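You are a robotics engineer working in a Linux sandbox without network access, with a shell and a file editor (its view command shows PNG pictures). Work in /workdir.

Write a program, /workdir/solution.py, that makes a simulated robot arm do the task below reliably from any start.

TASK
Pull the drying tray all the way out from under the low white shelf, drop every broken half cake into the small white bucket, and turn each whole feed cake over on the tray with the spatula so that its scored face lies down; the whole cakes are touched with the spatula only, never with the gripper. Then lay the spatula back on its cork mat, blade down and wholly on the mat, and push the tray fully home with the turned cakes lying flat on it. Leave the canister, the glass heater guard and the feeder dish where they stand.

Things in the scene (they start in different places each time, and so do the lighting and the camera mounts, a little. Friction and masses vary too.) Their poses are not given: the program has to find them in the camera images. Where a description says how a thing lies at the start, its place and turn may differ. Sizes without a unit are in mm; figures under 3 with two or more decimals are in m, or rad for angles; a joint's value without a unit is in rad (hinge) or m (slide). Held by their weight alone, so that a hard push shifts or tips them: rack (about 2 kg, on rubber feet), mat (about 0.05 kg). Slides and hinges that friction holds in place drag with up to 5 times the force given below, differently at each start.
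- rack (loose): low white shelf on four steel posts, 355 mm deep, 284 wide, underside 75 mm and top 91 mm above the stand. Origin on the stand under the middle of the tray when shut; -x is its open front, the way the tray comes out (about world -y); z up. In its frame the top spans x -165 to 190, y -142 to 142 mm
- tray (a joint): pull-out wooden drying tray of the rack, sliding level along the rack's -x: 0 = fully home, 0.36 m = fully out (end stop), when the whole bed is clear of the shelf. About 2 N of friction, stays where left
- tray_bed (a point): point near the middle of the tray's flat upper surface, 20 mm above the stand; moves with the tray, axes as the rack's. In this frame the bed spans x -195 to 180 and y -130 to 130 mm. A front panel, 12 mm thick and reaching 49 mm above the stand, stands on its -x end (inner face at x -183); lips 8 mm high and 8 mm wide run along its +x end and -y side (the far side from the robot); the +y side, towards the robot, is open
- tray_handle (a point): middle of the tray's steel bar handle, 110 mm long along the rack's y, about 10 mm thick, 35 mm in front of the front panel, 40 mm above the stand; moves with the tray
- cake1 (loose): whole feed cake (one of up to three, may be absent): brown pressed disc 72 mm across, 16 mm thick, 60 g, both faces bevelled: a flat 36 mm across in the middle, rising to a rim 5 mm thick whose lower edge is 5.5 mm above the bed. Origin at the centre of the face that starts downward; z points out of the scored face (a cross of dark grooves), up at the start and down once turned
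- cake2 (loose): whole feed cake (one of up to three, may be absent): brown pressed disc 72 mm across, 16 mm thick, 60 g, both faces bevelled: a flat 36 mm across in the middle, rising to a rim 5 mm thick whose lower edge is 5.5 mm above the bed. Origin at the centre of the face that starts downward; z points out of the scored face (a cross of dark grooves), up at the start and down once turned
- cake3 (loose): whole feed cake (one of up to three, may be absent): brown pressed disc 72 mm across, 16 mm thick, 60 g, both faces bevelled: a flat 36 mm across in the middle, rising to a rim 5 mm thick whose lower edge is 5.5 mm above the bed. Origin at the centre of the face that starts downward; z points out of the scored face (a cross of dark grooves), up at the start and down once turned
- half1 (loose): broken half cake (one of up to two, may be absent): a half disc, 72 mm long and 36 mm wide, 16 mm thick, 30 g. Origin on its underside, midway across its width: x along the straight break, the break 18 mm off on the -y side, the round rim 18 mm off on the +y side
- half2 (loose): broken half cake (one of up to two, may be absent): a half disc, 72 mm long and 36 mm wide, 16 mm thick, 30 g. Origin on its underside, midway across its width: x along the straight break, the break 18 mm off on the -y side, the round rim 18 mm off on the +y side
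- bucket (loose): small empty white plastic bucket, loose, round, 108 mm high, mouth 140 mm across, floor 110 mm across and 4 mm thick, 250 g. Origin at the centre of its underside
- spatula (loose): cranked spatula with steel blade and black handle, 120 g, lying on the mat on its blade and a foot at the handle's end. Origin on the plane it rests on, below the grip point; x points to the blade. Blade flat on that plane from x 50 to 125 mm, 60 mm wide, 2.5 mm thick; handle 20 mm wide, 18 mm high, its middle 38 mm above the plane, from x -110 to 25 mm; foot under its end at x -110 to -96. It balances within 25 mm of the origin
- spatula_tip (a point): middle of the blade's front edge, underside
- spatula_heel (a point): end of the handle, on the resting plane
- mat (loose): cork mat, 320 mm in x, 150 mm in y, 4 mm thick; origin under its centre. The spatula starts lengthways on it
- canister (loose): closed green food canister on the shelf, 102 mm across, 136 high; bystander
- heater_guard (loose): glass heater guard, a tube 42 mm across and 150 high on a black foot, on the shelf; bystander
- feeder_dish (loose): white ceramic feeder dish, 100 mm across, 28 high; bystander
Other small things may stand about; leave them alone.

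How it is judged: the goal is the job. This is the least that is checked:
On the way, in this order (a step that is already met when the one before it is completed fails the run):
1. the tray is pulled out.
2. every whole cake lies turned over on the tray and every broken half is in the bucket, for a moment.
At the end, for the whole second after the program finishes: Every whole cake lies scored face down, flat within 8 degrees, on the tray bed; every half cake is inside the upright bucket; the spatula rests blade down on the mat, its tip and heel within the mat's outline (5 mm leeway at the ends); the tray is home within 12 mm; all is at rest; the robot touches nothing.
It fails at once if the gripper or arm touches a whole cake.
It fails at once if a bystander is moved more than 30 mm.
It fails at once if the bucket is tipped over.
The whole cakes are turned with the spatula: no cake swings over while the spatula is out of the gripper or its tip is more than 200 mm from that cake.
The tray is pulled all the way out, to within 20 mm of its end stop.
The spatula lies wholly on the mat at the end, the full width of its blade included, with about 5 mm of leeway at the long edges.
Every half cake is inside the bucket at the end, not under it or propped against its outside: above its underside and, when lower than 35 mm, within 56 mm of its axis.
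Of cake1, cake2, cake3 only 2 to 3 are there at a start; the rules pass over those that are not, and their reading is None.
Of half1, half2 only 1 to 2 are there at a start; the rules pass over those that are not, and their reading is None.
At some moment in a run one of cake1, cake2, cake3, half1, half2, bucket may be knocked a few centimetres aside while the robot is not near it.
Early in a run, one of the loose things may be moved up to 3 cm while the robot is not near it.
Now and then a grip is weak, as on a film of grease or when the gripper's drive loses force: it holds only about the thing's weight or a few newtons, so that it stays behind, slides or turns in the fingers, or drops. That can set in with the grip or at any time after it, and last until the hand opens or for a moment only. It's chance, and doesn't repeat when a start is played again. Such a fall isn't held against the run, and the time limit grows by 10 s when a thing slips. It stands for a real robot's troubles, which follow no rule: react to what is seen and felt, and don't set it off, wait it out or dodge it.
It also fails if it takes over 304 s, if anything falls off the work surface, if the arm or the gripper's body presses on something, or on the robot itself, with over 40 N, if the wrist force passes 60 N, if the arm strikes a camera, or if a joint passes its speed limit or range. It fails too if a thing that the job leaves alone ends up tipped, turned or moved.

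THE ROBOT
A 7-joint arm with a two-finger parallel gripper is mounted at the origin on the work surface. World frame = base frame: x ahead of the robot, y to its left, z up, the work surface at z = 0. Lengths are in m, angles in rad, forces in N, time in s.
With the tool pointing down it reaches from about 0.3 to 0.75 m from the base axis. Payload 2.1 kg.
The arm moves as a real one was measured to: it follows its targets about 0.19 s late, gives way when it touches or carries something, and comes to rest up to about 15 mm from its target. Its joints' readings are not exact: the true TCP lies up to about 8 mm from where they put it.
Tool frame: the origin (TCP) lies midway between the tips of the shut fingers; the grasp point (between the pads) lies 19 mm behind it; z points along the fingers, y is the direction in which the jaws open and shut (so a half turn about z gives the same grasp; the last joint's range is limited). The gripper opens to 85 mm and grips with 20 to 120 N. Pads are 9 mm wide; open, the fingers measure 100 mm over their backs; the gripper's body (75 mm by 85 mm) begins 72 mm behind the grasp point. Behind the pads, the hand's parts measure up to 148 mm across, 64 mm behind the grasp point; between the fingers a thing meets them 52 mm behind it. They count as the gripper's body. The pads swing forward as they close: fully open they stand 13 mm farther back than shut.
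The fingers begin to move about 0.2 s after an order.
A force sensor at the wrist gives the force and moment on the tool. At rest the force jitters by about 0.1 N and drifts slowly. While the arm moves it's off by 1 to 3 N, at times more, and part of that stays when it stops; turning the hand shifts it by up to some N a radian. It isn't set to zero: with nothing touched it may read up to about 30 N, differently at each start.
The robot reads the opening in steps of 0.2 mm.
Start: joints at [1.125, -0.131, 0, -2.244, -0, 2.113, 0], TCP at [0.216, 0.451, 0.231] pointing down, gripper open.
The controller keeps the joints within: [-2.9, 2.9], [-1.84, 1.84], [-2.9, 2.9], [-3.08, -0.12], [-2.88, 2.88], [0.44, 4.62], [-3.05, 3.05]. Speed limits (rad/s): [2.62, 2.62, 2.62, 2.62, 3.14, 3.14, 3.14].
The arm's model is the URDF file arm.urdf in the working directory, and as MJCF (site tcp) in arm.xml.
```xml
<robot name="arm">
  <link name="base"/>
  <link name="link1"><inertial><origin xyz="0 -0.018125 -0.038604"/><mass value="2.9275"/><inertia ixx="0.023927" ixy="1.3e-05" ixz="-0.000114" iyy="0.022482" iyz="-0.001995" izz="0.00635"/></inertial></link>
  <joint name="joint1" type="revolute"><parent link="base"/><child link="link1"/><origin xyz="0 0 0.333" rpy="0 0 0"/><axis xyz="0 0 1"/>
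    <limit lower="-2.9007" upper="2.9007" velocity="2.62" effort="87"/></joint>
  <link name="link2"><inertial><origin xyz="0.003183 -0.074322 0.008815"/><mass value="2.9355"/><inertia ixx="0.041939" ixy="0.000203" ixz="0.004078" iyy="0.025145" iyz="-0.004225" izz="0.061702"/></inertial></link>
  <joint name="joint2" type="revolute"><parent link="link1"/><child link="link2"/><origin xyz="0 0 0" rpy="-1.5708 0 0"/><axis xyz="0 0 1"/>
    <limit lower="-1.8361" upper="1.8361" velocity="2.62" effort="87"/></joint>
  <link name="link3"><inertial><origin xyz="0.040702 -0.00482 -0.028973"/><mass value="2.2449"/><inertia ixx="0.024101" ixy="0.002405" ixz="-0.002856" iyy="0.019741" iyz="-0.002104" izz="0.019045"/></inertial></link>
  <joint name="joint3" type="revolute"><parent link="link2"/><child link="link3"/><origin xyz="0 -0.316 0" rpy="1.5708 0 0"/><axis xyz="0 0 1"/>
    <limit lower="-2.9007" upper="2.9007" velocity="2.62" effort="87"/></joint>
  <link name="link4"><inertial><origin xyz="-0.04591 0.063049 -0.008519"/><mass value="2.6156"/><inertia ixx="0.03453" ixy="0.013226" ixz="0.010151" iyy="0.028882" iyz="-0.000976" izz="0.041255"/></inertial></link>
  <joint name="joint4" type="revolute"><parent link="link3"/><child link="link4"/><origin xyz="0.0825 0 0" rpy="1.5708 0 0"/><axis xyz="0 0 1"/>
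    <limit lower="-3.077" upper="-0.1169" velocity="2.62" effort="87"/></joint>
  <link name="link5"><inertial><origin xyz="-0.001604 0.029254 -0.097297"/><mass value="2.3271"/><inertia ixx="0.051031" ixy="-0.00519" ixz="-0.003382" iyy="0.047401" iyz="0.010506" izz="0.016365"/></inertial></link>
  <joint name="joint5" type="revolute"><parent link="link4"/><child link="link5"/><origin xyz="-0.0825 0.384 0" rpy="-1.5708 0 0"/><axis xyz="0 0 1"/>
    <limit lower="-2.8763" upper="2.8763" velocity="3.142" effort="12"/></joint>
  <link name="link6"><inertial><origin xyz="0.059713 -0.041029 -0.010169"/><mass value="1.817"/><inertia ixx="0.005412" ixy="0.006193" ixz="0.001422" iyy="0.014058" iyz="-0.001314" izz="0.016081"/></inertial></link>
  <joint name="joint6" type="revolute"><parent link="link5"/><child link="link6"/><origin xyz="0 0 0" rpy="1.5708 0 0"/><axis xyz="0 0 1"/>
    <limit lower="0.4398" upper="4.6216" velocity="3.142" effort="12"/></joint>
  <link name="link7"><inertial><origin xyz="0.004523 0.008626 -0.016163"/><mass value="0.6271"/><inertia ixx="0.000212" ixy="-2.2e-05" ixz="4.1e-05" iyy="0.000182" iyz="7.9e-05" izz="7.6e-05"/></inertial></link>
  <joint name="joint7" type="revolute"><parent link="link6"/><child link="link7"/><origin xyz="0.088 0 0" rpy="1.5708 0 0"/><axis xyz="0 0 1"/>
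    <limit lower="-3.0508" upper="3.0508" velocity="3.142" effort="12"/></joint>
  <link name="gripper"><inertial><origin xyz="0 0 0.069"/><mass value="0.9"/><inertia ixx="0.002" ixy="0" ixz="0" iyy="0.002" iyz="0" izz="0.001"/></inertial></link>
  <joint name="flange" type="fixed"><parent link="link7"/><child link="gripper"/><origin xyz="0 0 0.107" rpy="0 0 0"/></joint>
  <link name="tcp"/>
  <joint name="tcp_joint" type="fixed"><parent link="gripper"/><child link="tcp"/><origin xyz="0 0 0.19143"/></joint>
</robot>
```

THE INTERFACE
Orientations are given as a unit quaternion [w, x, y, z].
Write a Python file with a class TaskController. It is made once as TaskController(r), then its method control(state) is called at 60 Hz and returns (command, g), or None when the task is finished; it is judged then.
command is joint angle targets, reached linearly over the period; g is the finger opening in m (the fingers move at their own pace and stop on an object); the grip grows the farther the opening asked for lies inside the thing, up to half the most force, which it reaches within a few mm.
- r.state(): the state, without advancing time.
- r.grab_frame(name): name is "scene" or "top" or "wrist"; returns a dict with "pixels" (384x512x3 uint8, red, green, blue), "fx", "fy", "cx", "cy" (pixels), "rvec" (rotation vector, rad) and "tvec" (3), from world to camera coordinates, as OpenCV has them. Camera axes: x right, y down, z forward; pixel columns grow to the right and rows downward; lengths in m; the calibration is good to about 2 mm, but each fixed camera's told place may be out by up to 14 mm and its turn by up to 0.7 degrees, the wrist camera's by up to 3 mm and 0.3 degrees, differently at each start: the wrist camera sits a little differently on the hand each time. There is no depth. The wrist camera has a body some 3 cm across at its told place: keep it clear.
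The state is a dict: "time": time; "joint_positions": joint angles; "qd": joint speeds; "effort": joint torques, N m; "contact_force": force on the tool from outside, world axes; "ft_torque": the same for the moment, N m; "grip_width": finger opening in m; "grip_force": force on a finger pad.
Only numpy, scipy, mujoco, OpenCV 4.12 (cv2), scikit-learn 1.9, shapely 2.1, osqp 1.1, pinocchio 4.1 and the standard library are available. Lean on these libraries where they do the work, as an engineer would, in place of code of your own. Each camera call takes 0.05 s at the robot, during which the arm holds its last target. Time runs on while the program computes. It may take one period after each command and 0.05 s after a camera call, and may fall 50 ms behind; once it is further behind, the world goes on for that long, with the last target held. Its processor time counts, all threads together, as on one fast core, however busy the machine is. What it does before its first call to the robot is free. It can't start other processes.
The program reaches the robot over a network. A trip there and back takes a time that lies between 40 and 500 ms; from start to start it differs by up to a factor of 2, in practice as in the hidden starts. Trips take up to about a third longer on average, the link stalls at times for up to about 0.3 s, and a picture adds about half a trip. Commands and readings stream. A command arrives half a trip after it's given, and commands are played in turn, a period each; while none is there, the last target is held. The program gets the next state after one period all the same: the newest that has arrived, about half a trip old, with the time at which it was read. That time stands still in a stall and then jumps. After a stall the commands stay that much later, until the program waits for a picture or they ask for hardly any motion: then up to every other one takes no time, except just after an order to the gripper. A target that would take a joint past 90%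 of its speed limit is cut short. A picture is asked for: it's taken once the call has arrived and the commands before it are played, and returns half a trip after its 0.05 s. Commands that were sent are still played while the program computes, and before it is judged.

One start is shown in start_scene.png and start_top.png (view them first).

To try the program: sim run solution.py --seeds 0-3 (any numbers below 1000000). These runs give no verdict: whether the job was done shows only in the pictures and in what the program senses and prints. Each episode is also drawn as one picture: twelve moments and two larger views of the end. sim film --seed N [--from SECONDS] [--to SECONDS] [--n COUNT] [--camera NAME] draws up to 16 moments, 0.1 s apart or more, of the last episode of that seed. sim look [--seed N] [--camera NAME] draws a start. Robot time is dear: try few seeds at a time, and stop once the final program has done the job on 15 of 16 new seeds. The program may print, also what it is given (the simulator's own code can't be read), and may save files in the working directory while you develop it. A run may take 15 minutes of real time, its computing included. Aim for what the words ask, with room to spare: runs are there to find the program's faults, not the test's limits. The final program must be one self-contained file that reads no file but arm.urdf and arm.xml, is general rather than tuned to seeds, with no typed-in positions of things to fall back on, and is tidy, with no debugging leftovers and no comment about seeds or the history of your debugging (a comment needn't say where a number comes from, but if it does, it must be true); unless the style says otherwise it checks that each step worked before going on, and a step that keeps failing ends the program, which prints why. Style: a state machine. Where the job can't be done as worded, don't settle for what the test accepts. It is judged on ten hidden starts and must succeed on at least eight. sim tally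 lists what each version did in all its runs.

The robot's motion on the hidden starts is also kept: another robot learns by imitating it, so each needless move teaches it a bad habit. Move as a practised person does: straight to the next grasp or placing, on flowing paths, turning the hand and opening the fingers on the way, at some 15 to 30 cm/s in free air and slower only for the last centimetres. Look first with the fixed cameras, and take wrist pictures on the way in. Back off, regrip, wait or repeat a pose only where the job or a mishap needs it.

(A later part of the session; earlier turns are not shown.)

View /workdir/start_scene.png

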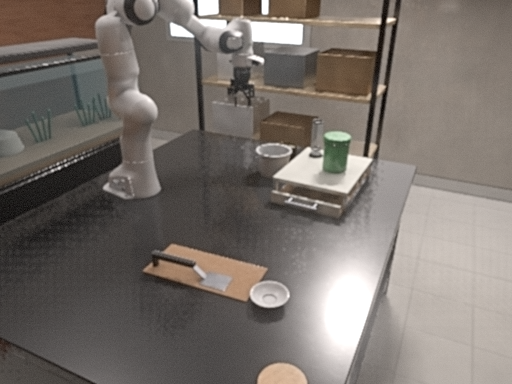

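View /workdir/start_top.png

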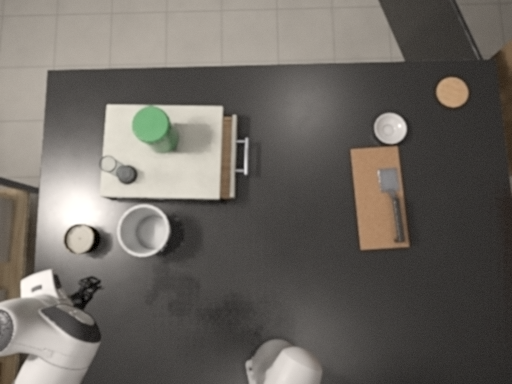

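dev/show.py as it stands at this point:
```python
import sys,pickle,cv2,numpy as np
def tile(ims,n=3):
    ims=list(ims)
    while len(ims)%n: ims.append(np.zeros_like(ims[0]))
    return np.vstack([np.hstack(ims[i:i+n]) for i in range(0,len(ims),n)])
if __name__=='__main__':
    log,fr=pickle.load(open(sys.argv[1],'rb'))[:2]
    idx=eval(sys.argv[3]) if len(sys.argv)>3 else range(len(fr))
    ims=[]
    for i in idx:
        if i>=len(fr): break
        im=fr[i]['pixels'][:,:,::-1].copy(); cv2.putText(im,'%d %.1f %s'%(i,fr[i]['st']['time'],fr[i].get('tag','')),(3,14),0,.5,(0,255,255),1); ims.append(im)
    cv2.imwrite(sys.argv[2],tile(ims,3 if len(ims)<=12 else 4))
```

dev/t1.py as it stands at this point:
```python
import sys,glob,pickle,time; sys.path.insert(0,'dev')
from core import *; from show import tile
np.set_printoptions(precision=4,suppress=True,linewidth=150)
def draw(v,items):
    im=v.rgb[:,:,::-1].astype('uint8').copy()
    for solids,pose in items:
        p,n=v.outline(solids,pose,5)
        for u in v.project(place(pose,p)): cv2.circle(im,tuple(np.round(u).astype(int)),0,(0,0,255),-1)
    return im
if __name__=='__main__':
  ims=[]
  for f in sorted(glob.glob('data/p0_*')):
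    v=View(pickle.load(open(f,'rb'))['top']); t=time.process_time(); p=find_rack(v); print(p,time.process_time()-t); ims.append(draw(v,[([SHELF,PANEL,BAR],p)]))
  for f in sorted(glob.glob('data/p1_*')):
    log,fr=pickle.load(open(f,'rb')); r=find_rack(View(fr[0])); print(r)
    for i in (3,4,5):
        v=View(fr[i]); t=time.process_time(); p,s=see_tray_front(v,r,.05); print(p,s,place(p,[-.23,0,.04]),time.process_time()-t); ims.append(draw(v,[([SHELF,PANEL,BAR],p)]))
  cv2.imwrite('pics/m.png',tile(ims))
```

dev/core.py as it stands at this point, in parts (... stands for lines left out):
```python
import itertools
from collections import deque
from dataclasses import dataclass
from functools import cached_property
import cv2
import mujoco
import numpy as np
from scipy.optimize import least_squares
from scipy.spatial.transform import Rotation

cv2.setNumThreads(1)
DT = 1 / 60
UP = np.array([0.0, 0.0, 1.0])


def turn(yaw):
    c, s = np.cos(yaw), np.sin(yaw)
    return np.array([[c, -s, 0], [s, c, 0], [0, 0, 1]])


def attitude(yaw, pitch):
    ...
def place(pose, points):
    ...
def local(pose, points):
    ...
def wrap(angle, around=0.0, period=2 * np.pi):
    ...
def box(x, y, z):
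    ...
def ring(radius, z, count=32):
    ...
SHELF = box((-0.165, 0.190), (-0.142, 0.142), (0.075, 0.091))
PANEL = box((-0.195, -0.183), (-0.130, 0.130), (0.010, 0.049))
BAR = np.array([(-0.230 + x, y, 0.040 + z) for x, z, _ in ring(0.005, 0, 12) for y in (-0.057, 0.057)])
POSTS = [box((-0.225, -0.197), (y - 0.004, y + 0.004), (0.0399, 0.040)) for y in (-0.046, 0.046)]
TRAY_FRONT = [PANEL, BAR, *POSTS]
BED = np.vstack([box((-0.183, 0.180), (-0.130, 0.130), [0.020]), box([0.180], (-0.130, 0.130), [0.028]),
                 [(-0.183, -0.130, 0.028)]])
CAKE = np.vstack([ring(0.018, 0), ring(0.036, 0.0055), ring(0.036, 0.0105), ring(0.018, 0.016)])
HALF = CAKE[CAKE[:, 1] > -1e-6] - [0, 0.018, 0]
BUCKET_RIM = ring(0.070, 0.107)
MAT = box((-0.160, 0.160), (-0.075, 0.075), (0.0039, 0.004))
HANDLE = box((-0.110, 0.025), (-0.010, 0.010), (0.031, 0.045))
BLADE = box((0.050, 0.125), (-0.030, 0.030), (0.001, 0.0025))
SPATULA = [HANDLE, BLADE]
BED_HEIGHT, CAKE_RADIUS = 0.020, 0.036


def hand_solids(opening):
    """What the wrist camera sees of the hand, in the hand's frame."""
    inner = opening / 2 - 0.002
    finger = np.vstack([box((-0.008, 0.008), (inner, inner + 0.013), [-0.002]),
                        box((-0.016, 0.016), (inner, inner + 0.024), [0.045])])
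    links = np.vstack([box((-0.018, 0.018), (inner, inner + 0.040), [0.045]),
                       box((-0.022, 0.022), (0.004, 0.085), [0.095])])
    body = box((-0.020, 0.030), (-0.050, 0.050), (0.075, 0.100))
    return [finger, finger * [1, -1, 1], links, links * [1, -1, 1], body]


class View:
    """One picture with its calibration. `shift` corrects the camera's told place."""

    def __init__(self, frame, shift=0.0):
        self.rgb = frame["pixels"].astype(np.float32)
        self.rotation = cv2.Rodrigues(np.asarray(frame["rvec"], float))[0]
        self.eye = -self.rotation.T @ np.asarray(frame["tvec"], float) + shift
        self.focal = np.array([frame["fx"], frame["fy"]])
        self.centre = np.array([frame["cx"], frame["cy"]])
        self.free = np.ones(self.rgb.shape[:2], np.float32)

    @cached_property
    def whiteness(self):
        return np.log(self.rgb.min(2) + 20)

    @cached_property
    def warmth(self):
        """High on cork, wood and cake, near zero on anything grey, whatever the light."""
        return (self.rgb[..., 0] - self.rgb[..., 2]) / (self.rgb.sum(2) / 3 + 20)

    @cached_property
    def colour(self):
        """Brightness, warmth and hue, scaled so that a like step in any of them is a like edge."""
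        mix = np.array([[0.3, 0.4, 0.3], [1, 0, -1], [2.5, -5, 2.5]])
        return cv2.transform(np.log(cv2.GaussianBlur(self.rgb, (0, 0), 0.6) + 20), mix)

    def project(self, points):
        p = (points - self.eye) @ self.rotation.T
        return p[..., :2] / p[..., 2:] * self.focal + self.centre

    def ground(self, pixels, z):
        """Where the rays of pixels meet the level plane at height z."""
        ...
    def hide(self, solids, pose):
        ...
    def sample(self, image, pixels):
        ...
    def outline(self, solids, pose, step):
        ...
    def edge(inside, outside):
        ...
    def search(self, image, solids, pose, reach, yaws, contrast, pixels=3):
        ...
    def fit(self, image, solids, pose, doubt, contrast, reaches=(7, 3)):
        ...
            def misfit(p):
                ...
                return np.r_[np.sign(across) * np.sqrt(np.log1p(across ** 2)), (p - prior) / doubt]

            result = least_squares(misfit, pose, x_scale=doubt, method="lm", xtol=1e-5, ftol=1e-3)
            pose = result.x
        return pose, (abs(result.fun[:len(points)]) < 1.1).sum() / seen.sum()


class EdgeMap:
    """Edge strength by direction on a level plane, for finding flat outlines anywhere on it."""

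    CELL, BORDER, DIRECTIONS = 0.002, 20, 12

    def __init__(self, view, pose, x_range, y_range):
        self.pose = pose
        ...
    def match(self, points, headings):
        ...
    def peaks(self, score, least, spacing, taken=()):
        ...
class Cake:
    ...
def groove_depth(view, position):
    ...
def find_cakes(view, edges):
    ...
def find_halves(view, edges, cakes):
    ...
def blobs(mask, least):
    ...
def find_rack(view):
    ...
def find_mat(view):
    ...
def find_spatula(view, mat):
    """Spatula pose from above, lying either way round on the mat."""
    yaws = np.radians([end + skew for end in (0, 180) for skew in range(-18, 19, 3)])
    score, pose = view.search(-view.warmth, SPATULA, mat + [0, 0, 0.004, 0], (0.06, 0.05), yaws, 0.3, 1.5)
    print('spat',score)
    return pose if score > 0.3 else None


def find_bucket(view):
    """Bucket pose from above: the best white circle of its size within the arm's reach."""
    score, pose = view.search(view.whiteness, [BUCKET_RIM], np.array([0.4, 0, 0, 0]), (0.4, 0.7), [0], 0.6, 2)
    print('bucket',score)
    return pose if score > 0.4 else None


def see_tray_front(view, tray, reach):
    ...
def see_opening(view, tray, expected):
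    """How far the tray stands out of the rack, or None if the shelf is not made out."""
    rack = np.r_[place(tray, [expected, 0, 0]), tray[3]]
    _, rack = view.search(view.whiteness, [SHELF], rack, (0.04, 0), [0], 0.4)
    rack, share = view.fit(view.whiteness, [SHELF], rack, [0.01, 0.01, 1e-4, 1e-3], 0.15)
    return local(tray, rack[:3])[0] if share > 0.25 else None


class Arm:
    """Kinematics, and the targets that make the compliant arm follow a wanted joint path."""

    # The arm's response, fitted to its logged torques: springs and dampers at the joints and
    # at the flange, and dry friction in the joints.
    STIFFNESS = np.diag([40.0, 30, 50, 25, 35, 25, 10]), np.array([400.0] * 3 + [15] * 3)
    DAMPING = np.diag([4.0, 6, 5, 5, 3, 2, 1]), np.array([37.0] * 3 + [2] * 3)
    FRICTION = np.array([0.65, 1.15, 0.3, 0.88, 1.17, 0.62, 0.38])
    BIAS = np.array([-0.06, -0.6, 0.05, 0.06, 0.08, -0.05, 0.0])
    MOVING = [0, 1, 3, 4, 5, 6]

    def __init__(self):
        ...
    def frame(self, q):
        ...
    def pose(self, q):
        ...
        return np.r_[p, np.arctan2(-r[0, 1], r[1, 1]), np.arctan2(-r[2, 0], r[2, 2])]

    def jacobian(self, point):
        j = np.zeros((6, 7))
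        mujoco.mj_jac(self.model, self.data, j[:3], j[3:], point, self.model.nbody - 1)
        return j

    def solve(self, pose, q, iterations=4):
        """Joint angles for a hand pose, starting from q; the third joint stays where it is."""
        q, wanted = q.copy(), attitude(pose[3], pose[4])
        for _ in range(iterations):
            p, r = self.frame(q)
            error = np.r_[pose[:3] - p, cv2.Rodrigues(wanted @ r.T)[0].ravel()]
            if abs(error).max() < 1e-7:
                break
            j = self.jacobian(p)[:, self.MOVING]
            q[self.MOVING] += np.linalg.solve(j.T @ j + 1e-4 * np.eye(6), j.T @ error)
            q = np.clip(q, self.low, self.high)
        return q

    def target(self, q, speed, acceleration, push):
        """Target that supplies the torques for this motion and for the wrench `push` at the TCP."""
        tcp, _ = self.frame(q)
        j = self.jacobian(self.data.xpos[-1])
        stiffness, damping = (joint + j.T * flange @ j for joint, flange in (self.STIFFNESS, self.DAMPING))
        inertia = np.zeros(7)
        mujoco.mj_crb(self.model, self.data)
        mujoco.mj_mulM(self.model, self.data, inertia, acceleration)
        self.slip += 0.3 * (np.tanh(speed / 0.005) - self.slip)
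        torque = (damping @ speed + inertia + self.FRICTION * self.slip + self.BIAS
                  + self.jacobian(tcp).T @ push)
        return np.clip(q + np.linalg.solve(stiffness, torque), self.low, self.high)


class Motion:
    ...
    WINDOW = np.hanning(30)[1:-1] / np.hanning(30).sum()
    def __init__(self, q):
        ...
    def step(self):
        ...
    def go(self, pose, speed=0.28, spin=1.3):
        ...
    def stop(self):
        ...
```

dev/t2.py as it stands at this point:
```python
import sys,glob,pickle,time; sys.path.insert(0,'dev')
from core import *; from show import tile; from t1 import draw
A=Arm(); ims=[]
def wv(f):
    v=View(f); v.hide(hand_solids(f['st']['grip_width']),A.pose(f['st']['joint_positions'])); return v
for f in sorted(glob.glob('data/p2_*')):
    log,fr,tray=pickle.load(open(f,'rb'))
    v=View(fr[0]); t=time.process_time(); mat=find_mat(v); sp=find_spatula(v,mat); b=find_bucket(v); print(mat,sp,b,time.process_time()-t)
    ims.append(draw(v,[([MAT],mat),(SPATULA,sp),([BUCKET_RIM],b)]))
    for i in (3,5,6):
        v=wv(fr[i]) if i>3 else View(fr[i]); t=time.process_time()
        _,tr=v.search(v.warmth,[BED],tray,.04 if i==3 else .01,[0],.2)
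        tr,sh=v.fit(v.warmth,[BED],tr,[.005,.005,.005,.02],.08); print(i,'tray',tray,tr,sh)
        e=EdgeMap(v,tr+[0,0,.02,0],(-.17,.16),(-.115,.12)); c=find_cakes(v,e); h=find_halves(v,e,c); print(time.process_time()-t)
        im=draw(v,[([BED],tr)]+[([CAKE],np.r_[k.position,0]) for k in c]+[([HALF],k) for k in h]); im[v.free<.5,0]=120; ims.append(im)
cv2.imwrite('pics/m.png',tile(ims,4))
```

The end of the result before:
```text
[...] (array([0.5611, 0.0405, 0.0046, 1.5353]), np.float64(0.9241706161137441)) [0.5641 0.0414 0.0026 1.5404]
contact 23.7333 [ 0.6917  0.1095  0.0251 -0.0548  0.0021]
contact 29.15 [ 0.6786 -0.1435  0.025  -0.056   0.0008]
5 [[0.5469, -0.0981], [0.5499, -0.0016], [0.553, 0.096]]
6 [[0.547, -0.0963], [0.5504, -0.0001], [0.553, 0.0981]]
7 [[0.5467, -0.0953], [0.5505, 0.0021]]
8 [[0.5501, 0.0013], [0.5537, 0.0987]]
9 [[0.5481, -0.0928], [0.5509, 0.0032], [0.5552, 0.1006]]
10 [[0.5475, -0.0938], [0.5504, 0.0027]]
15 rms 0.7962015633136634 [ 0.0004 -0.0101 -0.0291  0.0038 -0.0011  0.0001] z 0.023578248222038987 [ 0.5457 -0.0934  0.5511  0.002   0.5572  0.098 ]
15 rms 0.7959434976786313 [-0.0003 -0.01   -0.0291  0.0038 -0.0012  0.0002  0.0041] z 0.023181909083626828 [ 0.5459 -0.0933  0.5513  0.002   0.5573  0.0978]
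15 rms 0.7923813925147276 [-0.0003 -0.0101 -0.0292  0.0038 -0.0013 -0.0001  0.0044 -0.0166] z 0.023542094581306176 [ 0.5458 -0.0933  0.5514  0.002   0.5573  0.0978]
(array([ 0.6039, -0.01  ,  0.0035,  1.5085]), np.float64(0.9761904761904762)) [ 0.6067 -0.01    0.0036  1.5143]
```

```bash
cd /workdir; python - <<'E'
s=open('dev/core.py').read()
def rep(a,b,new):
    global s
    i=s.index(a); j=s.index(b,i); s=s[:i]+new+s[j:]
s=s.replace("ring(0.070, 0.107)","ring(0.075, 0.106)")
rep('def hand_solids','class View','''def hand_solids(opening):
    """What the wrist camera sees of the hand, in the hand's frame."""
    pad = opening / 2 - 0.002
    finger = np.vstack([box((-0.008, 0.008), (pad, pad + 0.012), [0.0]),
                        box((-0.012, 0.012), (pad, pad + 0.019), [0.060])])
    links = np.vstack([box((-0.016, 0.016), (pad, pad + 0.036), [0.060]),
                       box((-0.020, 0.020), (0.004, pad / 2 + 0.070), [0.105])])
    body = box((-0.020, 0.030), (-0.050, 0.050), (0.098, 0.105))
    return [finger, finger * [1, -1, 1], links, links * [1, -1, 1], body]


''')
rep('class EdgeMap','def blobs','''class BedMap:
    """The tray bed as seen from straight above: where it is dark, and its edges by direction."""

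    CELL, BORDER, DIRECTIONS = 0.002, 20, 12

    def __init__(self, view, tray):
        self.view, self.yaw = view, tray[3]
        pad = self.BORDER * self.CELL
        xs, ys = (np.arange(low - pad, high + pad, self.CELL / 2) for low, high in ((-0.17, 0.16), (-0.11, 0.12)))
        grid = np.stack(np.meshgrid(xs, ys, [BED_HEIGHT + 0.008], indexing="ij"), -1)[:, :, 0]
        image = view.sample(view.colour, view.project(place(tray, grid)))
        grid = grid[::2, ::2]
        self.inner = (slice(self.BORDER, -self.BORDER),) * 2
        self.cells = place(tray, grid[self.inner] - 0.008 * UP)

        gx, gy = (cv2.Sobel(image, -1, *order, scale=0.25) for order in ((0, 1), (1, 0)))
        xx, xy, yy = (cv2.transform(a * b, np.ones((1, 3))) for a, b in ((gx, gx), (gx, gy), (gy, gy)))
        self.seen = cv2.erode(np.isfinite(xx).astype(np.float32), np.ones((3, 3)))[::2, ::2]
        xx, xy, yy = np.nan_to_num([xx, xy, yy])
        self.edges = []
        for angle in np.arange(self.DIRECTIONS) * np.pi / self.DIRECTIONS:
            c, s = np.float32([np.cos(2 * angle), np.sin(2 * angle)])
            excess = c * (xx - yy) + 2 * s * xy - 0.6 * (xx + yy)
            strength = np.clip(np.sqrt(np.maximum(excess, 0)) / 0.09 - 0.2, 0, 1)
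            self.edges.append(cv2.dilate(strength, np.ones((3, 3)))[::2, ::2] * self.seen)

        on_bed = (self.seen > 0) & (abs(grid[..., 0] + 0.005) < 0.172) & (abs(grid[..., 1] - 0.004) < 0.122)
        light = image[::2, ::2, 0]
        light = cv2.blur(np.where(on_bed, light, np.median(light[on_bed]) if on_bed.any() else 0), (3, 3))
        wood = cv2.morphologyEx(cv2.blur(light, (9, 9)), cv2.MORPH_CLOSE, np.ones((49, 49)))
        self.dark = ((wood - light > 0.14) & on_bed).astype(np.float32)

    def mean(self, layers, points, unseen):
        """Mean of the layers, each read at its own point round every cell; `unseen` weighs hidden points."""
        rows, columns = self.cells.shape[:2]
        total, seen = np.zeros((2, rows, columns), np.float32)
        for (i, j), layer in zip(np.round(points[:, :2] / self.CELL).astype(int) + self.BORDER, layers):
            total += layer[i:i + rows, j:j + columns]
            seen += self.seen[i:i + rows, j:j + columns]
        return total / ((1 - unseen) * seen + unseen * len(points))

    def match(self, points, headings):
        """Score, for each cell, of an outline given as points with the headings of their normals."""
        directions = np.round(headings / np.pi * self.DIRECTIONS).astype(int) % self.DIRECTIONS
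        return self.mean([self.edges[k] for k in directions], points, 0.2)

    def darkness(self, points):
        return self.mean(itertools.repeat(self.dark), points, 0.05)

    def away_from(self, positions, distance):
        clear = np.ones(self.cells.shape[:2], bool)
        for position in positions:
            clear &= np.linalg.norm(self.cells[..., :2] - position[:2], axis=2) > distance
        return clear

    def peaks(self, score, least, spacing):
        """Yield the cell indices of the best scores that keep their distance."""
        while score.max() > least:
            index = np.unravel_index(score.argmax(), score.shape)
            debug('peak', score.max())
            yield index
            score = score * self.away_from([self.cells[index]], spacing)

    def cakes(self):
        score = self.match(ring(0.0355, 0, 48), np.linspace(0, 2 * np.pi, 48, endpoint=False))
        score *= self.darkness(np.vstack([ring(0.029, 0, 20), ring(0.018, 0, 12)])) > 0.7
        cakes = []
        for index in self.peaks(score, 0.55, 0.055):
            pose, share = self.view.fit(self.view.colour, [CAKE], np.r_[self.cells[index], 0],
                                        [0.003, 0.003, 1e-4, 1e-3], 0.08, (3, 2))
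            depth = groove_depth(self.view, pose[:3])
            debug('cake', pose[:3], share, depth)
            if share > 0.6:
                cakes.append(Cake(pose[:3], depth > 0.06))
        return cakes

    def halves(self, cakes):
        arc, flat = np.linspace(0.15, np.pi - 0.15, 14), np.linspace(-0.031, 0.031, 10)
        points = np.r_[np.c_[0.0355 * np.cos(arc), 0.0355 * np.sin(arc) - 0.018, 0 * arc], box(flat, [-0.0185], [0])]
        headings = np.r_[arc, np.full(len(flat), np.pi / 2)]
        yaws = np.linspace(0, 2 * np.pi, 36, endpoint=False)
        scores = np.array([self.match(points @ turn(yaw).T, headings + yaw) for yaw in yaws])
        score = scores.max(0) * (self.darkness(ring(0.011, 0, 12)) > 0.6)
        halves = []
        for index in self.peaks(score * self.away_from([cake.position for cake in cakes], 0.038), 0.62, 0.035):
            start = np.r_[self.cells[index], self.yaw + yaws[scores[(slice(None), *index)].argmax()]]
            pose, share = self.view.fit(self.view.colour, [HALF], start, [0.003, 0.003, 1e-4, 0.1], 0.08, (4, 2))
            debug('half', pose, share)
            if share > 0.6:
                halves.append(pose)
        return halves

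    def patches(self, cakes=()):
        """World points of each dark patch of about a half cake's size that is no whole cake."""
        dark = self.dark[self.inner] * self.away_from([cake.position for cake in cakes], 0.042)
        dark = cv2.morphologyEx(dark, cv2.MORPH_OPEN, np.ones((6, 6)))
        return [self.cells[blob[:, 1], blob[:, 0]] for blob in blobs(dark, 170) if len(blob) < 850]


@dataclass
class Cake:
    position: np.ndarray
    scored_up: bool


def groove_depth(view, position):
    """How much darker than the face around it the darkest cross on a cake is."""
    radii = np.r_[0.003:0.016:0.002, 0.021:0.032:0.002]
    spokes = np.array([ring(r, min(0.016, 0.0215 - 0.3056 * r), 120) for r in radii])
    centres = position + box(*[np.arange(-0.003, 0.0031, 0.001)] * 2, [0])
    pixels = view.project(spokes + centres[:, None, None]).reshape(-1, 120, 2)
    dip = np.clip(view.sample(view.thin_lines, pixels), 0, 0.3).reshape(len(centres), -1, 30)
    crosses = np.nansum(dip, 1) / (np.isfinite(dip).sum(1) + 8)
    return crosses.max() - np.median(crosses)


''')
s=s.replace('''    def project(self, points):''','''    @cached_property
    def thin_lines(self):
        return cv2.morphologyEx(self.colour[..., 0].copy(), cv2.MORPH_BLACKHAT, np.ones((7, 7)))

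    def project(self, points):''')
s=s.replace("    print('spat',score)","    debug('spat',score)").replace("    print('bucket',score)","    debug('bucket',score)")
s=s.replace("def turn(yaw)","def debug(*a): pass\n\n\ndef turn(yaw)")
s=s.replace("    MOVING = [0, 1, 3, 4, 5, 6]\n","")
rep('    def solve(','    def target(','''    def solve(self, pose, q, iterations=3):
        """Joint angles for a hand pose, starting from q.

        The elbow stays upright, except where swinging it keeps the last joint off its limit.
        """
        wanted = attitude(pose[3], pose[4])
        for _ in range(iterations):
            p, r = self.frame(q)
            excess = q[6] - np.clip(q[6], -2.85, 2.85)
            posture = np.zeros((2, 7))
            posture[0, 2], posture[1, 6] = 0.005, 0.3 * abs(excess)
            j = np.vstack([self.jacobian(p), posture])
            error = np.r_[pose[:3] - p, cv2.Rodrigues(wanted @ r.T)[0].ravel(),
                          -posture[0, 2] * q[2], -posture[1, 6] * excess / 2]
            q = np.clip(q + np.linalg.solve(j.T @ j + 1e-4 * np.eye(7), j.T @ error), self.low, self.high)
        return q

''')
open('dev/core.py','w').write(s)
E
cat > dev/t2.py <<'E'
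import sys,glob,pickle,time; sys.path.insert(0,'dev')
import core
from core import *; from show import tile; from t1 import draw
core.debug=lambda *a: print('   ',*a)
A=Arm(); ims=[]
def wv(f):
    v=View(f); v.hide(hand_solids(f['st']['grip_width']),A.pose(f['st']['joint_positions'])); return v
for f in sorted(glob.glob('data/p[23]_*')):
    log,fr,tray=pickle.load(open(f,'rb'))
    v=View(fr[0]); t=time.process_time(); mat=find_mat(v); sp=find_spatula(v,mat); b=find_bucket(v); print(mat,sp,b,time.process_time()-t)
    ims.append(draw(v,[([MAT],mat),(SPATULA,sp),([BUCKET_RIM],b)]))
    for i in (3,6,7):
        v=wv(fr[i]) if i>3 else View(fr[i]); t=time.process_time()
        _,tr=v.search(v.warmth,[BED],tray,.04 if i==3 else .0,[0],.2)
        tr,sh=v.fit(v.warmth,[BED],tr,[.005,.005,.001,.02],.08); print(i,'tray',tray,tr,sh)
        e=BedMap(v,tr); c=e.cakes(); h=e.halves(c); print(time.process_time()-t,[(len(p),local(tr,p.mean(0))) for p in e.patches(c)])
        im=draw(v,[([BED],tr)]+[([CAKE],np.r_[k.position,0]) for k in c]+[([HALF],k) for k in h]); im[v.free<.5,0]=120; ims.append(im)
cv2.imwrite('pics/m.png',tile(ims,4))
E
OMP_NUM_THREADS=1 python dev/t2.py
```

View /workdir/pics/m.png

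```text
    spat 0.47794062
    bucket 0.99814844
[ 0.4791 -0.3993  0.     -0.092 ] [ 0.4854 -0.385   0.004  -0.0397] [0.2947 0.347  0.     0.    ] 0.18733759499999997
3 tray [ 0.5073 -0.0383  0.0073  1.5061] [ 0.5016 -0.0184  0.0076  1.4846] 0.7156862745098039
0.044279973999999944 [(764, array([ 0.0223, -0.0509,  0.02  ])), (233, array([-0.1663, -0.0293,  0.02  ]))]
6 tray [ 0.5073 -0.0383  0.0073  1.5061] [ 0.5074 -0.036   0.0074  1.5112] 0.8214285714285714
    peak 0.8697448
    cake [ 0.4533 -0.0142  0.0274] 0.8641975308641975 0.19040713806947074
    peak 0.8174042
    cake [ 0.4523 -0.1077  0.0274] 0.9135802469135802 0.1931822995344798
    peak 0.80515385
    cake [0.4606 0.063  0.0274] 0.7777777777777778 0.1864919235308965
    peak 0.68932956
    cake [ 0.5611 -0.1091  0.0274] 0.66 0.060117798194706806
    peak 0.8654621
    half [ 0.5558 -0.0012  0.0274  5.7419] 0.9534883720930233
0.09215074199999995 [(464, array([ 0.0248, -0.0388,  0.02  ])), (215, array([ 0.1516, -0.0189,  0.02  ]))]
7 tray [ 0.5073 -0.0383  0.0073  1.5061] [ 0.5077 -0.0334  0.0072  1.5188] 1.0
    peak 0.8649062
    cake [ 0.452  -0.0133  0.0272] 0.6588235294117647 0.19633330404758453
    peak 0.8571935
    cake [ 0.4514 -0.1085  0.0272] 0.8292682926829268 0.18405385544407837
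    peak 0.8243989
    cake [0.459  0.0623 0.0272] 0.9411764705882353 0.07600698286826789
    peak 0.8525381
    half [ 0.5556 -0.0029  0.0272  5.7938] 0.7910447761194029
    peak 0.84558356
    half [ 0.5556 -0.0912  0.0272  6.3924] 0.8113207547169812
    peak 0.63127136
    half [ 0.579  -0.1266  0.0272  3.2124] 0.7878787878787878
0.09230053100000002 [(612, array([ 0.0261, -0.0427,  0.02  ])), (413, array([-0.0628, -0.0339,  0.02  ]))]
    spat 0.49817833
    bucket 0.9827503
[ 0.4431 -0.4503  0.     -0.1646] [ 0.4448 -0.4402  0.004  -0.1123] [0.3112 0.3107 0.     0.    ] 0.12426479600000007
3 tray [ 0.5574 -0.0954  0.0064  1.5925] [ 0.5469 -0.0874  0.0069  1.5871] 0.6666666666666666
0.04295467299999989 [(747, array([ 0.0296, -0.0631,  0.02  ])), (244, array([-0.1584,  0.0999,  0.02  ]))]
6 tray [ 0.5574 -0.0954  0.0064  1.5925] [ 0.5578 -0.0931  0.0053  1.599 ] 0.9135802469135802
    peak 0.8583298
    cake [ 0.5132 -0.1958  0.0253] 0.925 0.19711512128512065
    peak 0.8211971
    cake [ 0.502  -0.0056  0.0253] 0.7901234567901234 0.17073410550753276
    peak 0.8066898
    cake [ 0.5133 -0.1072  0.0253] 0.9113924050632911 0.2026562472184499
    peak 0.79116946
    half [ 0.6112 -0.0483  0.0253  6.8396] 0.92
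0.08249276399999994 [(340, array([ 0.0201, -0.0446,  0.02  ]))]
7 tray [ 0.5574 -0.0954  0.0064  1.5925] [ 0.5567 -0.0954  0.0065  1.5812] 1.0
    peak 0.85041744
    cake [ 0.5134 -0.1946  0.0265] 0.84375 0.21021032134691872
    peak 0.8013708
    cake [ 0.5135 -0.1066  0.0265] 0.8723404255319149 0.19696237444877626
    peak 0.77247
    cake [ 0.5021 -0.0056  0.0264] 0.6082474226804123 0.17621642152468364
0.07978278100000002 []
    spat 0.4842258
    bucket 0.9923669
[ 0.4789 -0.3725  0.     -0.0662] [ 0.504  -0.3741  0.004   3.1801] [0.3174 0.3175 0.     0.    ] 0.120019192
3 tray [ 0.5292 -0.0944  0.0061  1.5103] [ 0.5293 -0.0732  0.0067  1.5032] 0.797979797979798
0.046033694999999986 []
6 tray [ 0.5292 -0.0944  0.0061  1.5103] [ 0.5293 -0.0926  0.0062  1.5166] 0.8658536585365854
    peak 0.8355861
    cake [ 0.4822 -0.0798  0.0262] 0.8 0.18150575160980226
    peak 0.8091063
    cake [ 0.4853 -0.1737  0.0262] 0.8625 0.18896933992703757
    peak 0.8057459
    cake [0.4918 0.0106 0.0262] 0.675 0.16836721003055574
    peak 0.5800827
    cake [ 0.5756 -0.1667  0.0262] 0.5769230769230769 0.059323031256239764
    peak 0.8100796
    half [ 0.5791 -0.1485  0.0262  6.0693] 0.7894736842105263
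0.09079127900000006 [(430, array([-0.0469, -0.0398,  0.02  ]))]
7 tray [ 0.5292 -0.0944  0.0061  1.5103] [ 0.5292 -0.0944  0.0061  1.5103] 0.0
    peak 0.8966649
    cake [ 0.482  -0.082   0.0261] 0.865979381443299 0.1882836659749349
    peak 0.7451169
    cake [0.4917 0.0107 0.0261] 0.6224489795918368 0.1710447947184245
    peak 0.69312406
    cake [ 0.4856 -0.1738  0.0261] 0.7346938775510204 0.19525799651940665
    peak 0.7079754
    half [ 0.5786 -0.1468  0.0261  6.1681] 0.8928571428571429
0.08165371300000013 [(296, array([-0.0622, -0.0287,  0.02  ]))]
    spat 0.46312255
    bucket 1.0
[ 0.4604 -0.2492  0.     -0.2762] [ 0.4557 -0.2479  0.004  -0.2762] [0.3686 0.2513 0.     0.    ] 0.12532323600000006
3 tray [ 0.6737 -0.006   0.0051  1.6481] [0.6434 0.031  0.0051 1.6373] 0.7040816326530612
0.04784700700000011 [(591, array([ 0.0167, -0.0467,  0.02  ]))]
6 tray [ 0.6737 -0.006   0.0051  1.6481] [ 0.6737 -0.0066  0.0051  1.6536] 0.8390804597701149
    peak 0.9543633
    cake [ 0.6257 -0.1081  0.0251] 0.926829268292683 0.16184831857681276
    peak 0.9377196
    cake [0.6231 0.0857 0.0251] 0.875 0.15509677032629648
    peak 0.875
    half [0.7221 0.0289 0.0251 6.6864] 1.0
0.07355841699999988 [(454, array([ 0.0207, -0.03  ,  0.02  ]))]
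7 tray [ 0.6737 -0.006   0.0051  1.6481] [ 0.6737 -0.006   0.0051  1.6481] 0.0
    peak 0.59782606
    cake [0.6047 0.0806 0.0251] 0.9545454545454546 0.05167886782315821
0.05505063199999993 []
    spat 0.49933815
    bucket 1.0
[ 0.4508 -0.3037  0.     -0.1631] [ 0.4396 -0.3117  0.004  -0.1108] [0.3004 0.33   0.     0.    ] 0.13045095100000004
3 tray [0.5641 0.0414 0.0026 1.5404] [0.551  0.0559 0.0029 1.5245] 0.77
    peak 0.6418188
    half [ 0.5986 -0.1116  0.0229  5.563 ] 0.9333333333333333
0.051452460000000144 [(763, array([-0.087 , -0.0477,  0.02  ]))]
6 tray [0.5641 0.0414 0.0026 1.5404] [0.5646 0.042  0.003  1.5514] 0.8095238095238095
    peak 0.94475466
    cake [0.5108 0.1386 0.0229] 0.8552631578947368 0.2024946391582489
    peak 0.9271868
    cake [0.5137 0.0464 0.0229] 0.8666666666666667 0.19543782869974774
    peak 0.8590825
    cake [ 0.5164 -0.0592  0.0229] 0.8552631578947368 0.18547174135843914
    peak 0.89941806
    half [ 0.6101 -0.0295  0.0229  6.4555] 0.8
    peak 0.6694052
    half [0.5684 0.1909 0.023  3.0869] 0.576271186440678
    peak 0.64001274
    half [0.651  0.1895 0.0229 3.1046] 0.6037735849056604
0.09350241199999987 [(839, array([-0.0765, -0.0402,  0.02  ]))]
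7 tray [0.5641 0.0414 0.0026 1.5404] [0.5644 0.0407 0.0057 1.5373] 0.9788732394366197
    peak 0.9580025
    cake [0.5149 0.043  0.0257] 0.782608695652174 0.17057589093844094
    peak 0.875
    cake [0.5057 0.1236 0.0257] 0.8421052631578947 0.050110546030542436
    peak 0.8391973
    cake [ 0.5172 -0.0615  0.0257] 0.7868852459016393 0.19854559898376464
    peak 0.9422919
    half [ 0.6094 -0.0316  0.0257  6.4671] 0.7903225806451613
0.08161596299999996 [(700, array([-0.0809, -0.04  ,  0.02  ]))]
    spat 0.508542
    bucket 0.9952034
[ 0.4936 -0.3228  0.      0.0024] [ 0.5132 -0.303   0.004   3.0392] [0.2933 0.3013 0.     0.    ] 0.1296475899999998
3 tray [ 0.6067 -0.01    0.0036  1.5143] [0.5834 0.0104 0.0035 1.4894] 0.7373737373737373
    peak 0.68478227
    half [ 0.6447 -0.1629  0.0235  5.6259] 0.9333333333333333
0.04705256599999963 [(758, array([ 0.041 , -0.0537,  0.02  ]))]
6 tray [ 0.6067 -0.01    0.0036  1.5143] [ 0.6074 -0.0085  0.0025  1.5221] 0.9735099337748344
    peak 0.76347715
    cake [ 0.5503 -0.0001  0.0225] 0.7466666666666667 0.1579197694857915
    peak 0.76311517
    cake [ 0.5469 -0.0968  0.0225] 0.881578947368421 0.1978460947672526
    peak 0.7619161
    cake [0.553  0.0968 0.0225] 0.7236842105263158 0.15809288521607717
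    peak 0.83505505
    half [0.658  0.0417 0.0225 6.4551] 0.9259259259259259
0.07571107800000032 []
7 tray [ 0.6067 -0.01    0.0036  1.5143] [ 0.6064 -0.0103  0.0049  1.5084] 1.0
    peak 0.8227324
    cake [0.5507 0.0019 0.0248] 0.75 0.14057124257087708
    peak 0.8189679
    cake [ 0.5475 -0.0954  0.0249] 0.7922077922077922 0.166094900170962
    peak 0.66726226
    cake [0.5538 0.0961 0.0249] 0.72 0.10254762933722565
    peak 0.8325653
    half [0.6564 0.0416 0.0249 6.4006] 0.8571428571428571
0.08639609699999973 [(602, array([ 0.0413, -0.0534,  0.02  ]))]
```

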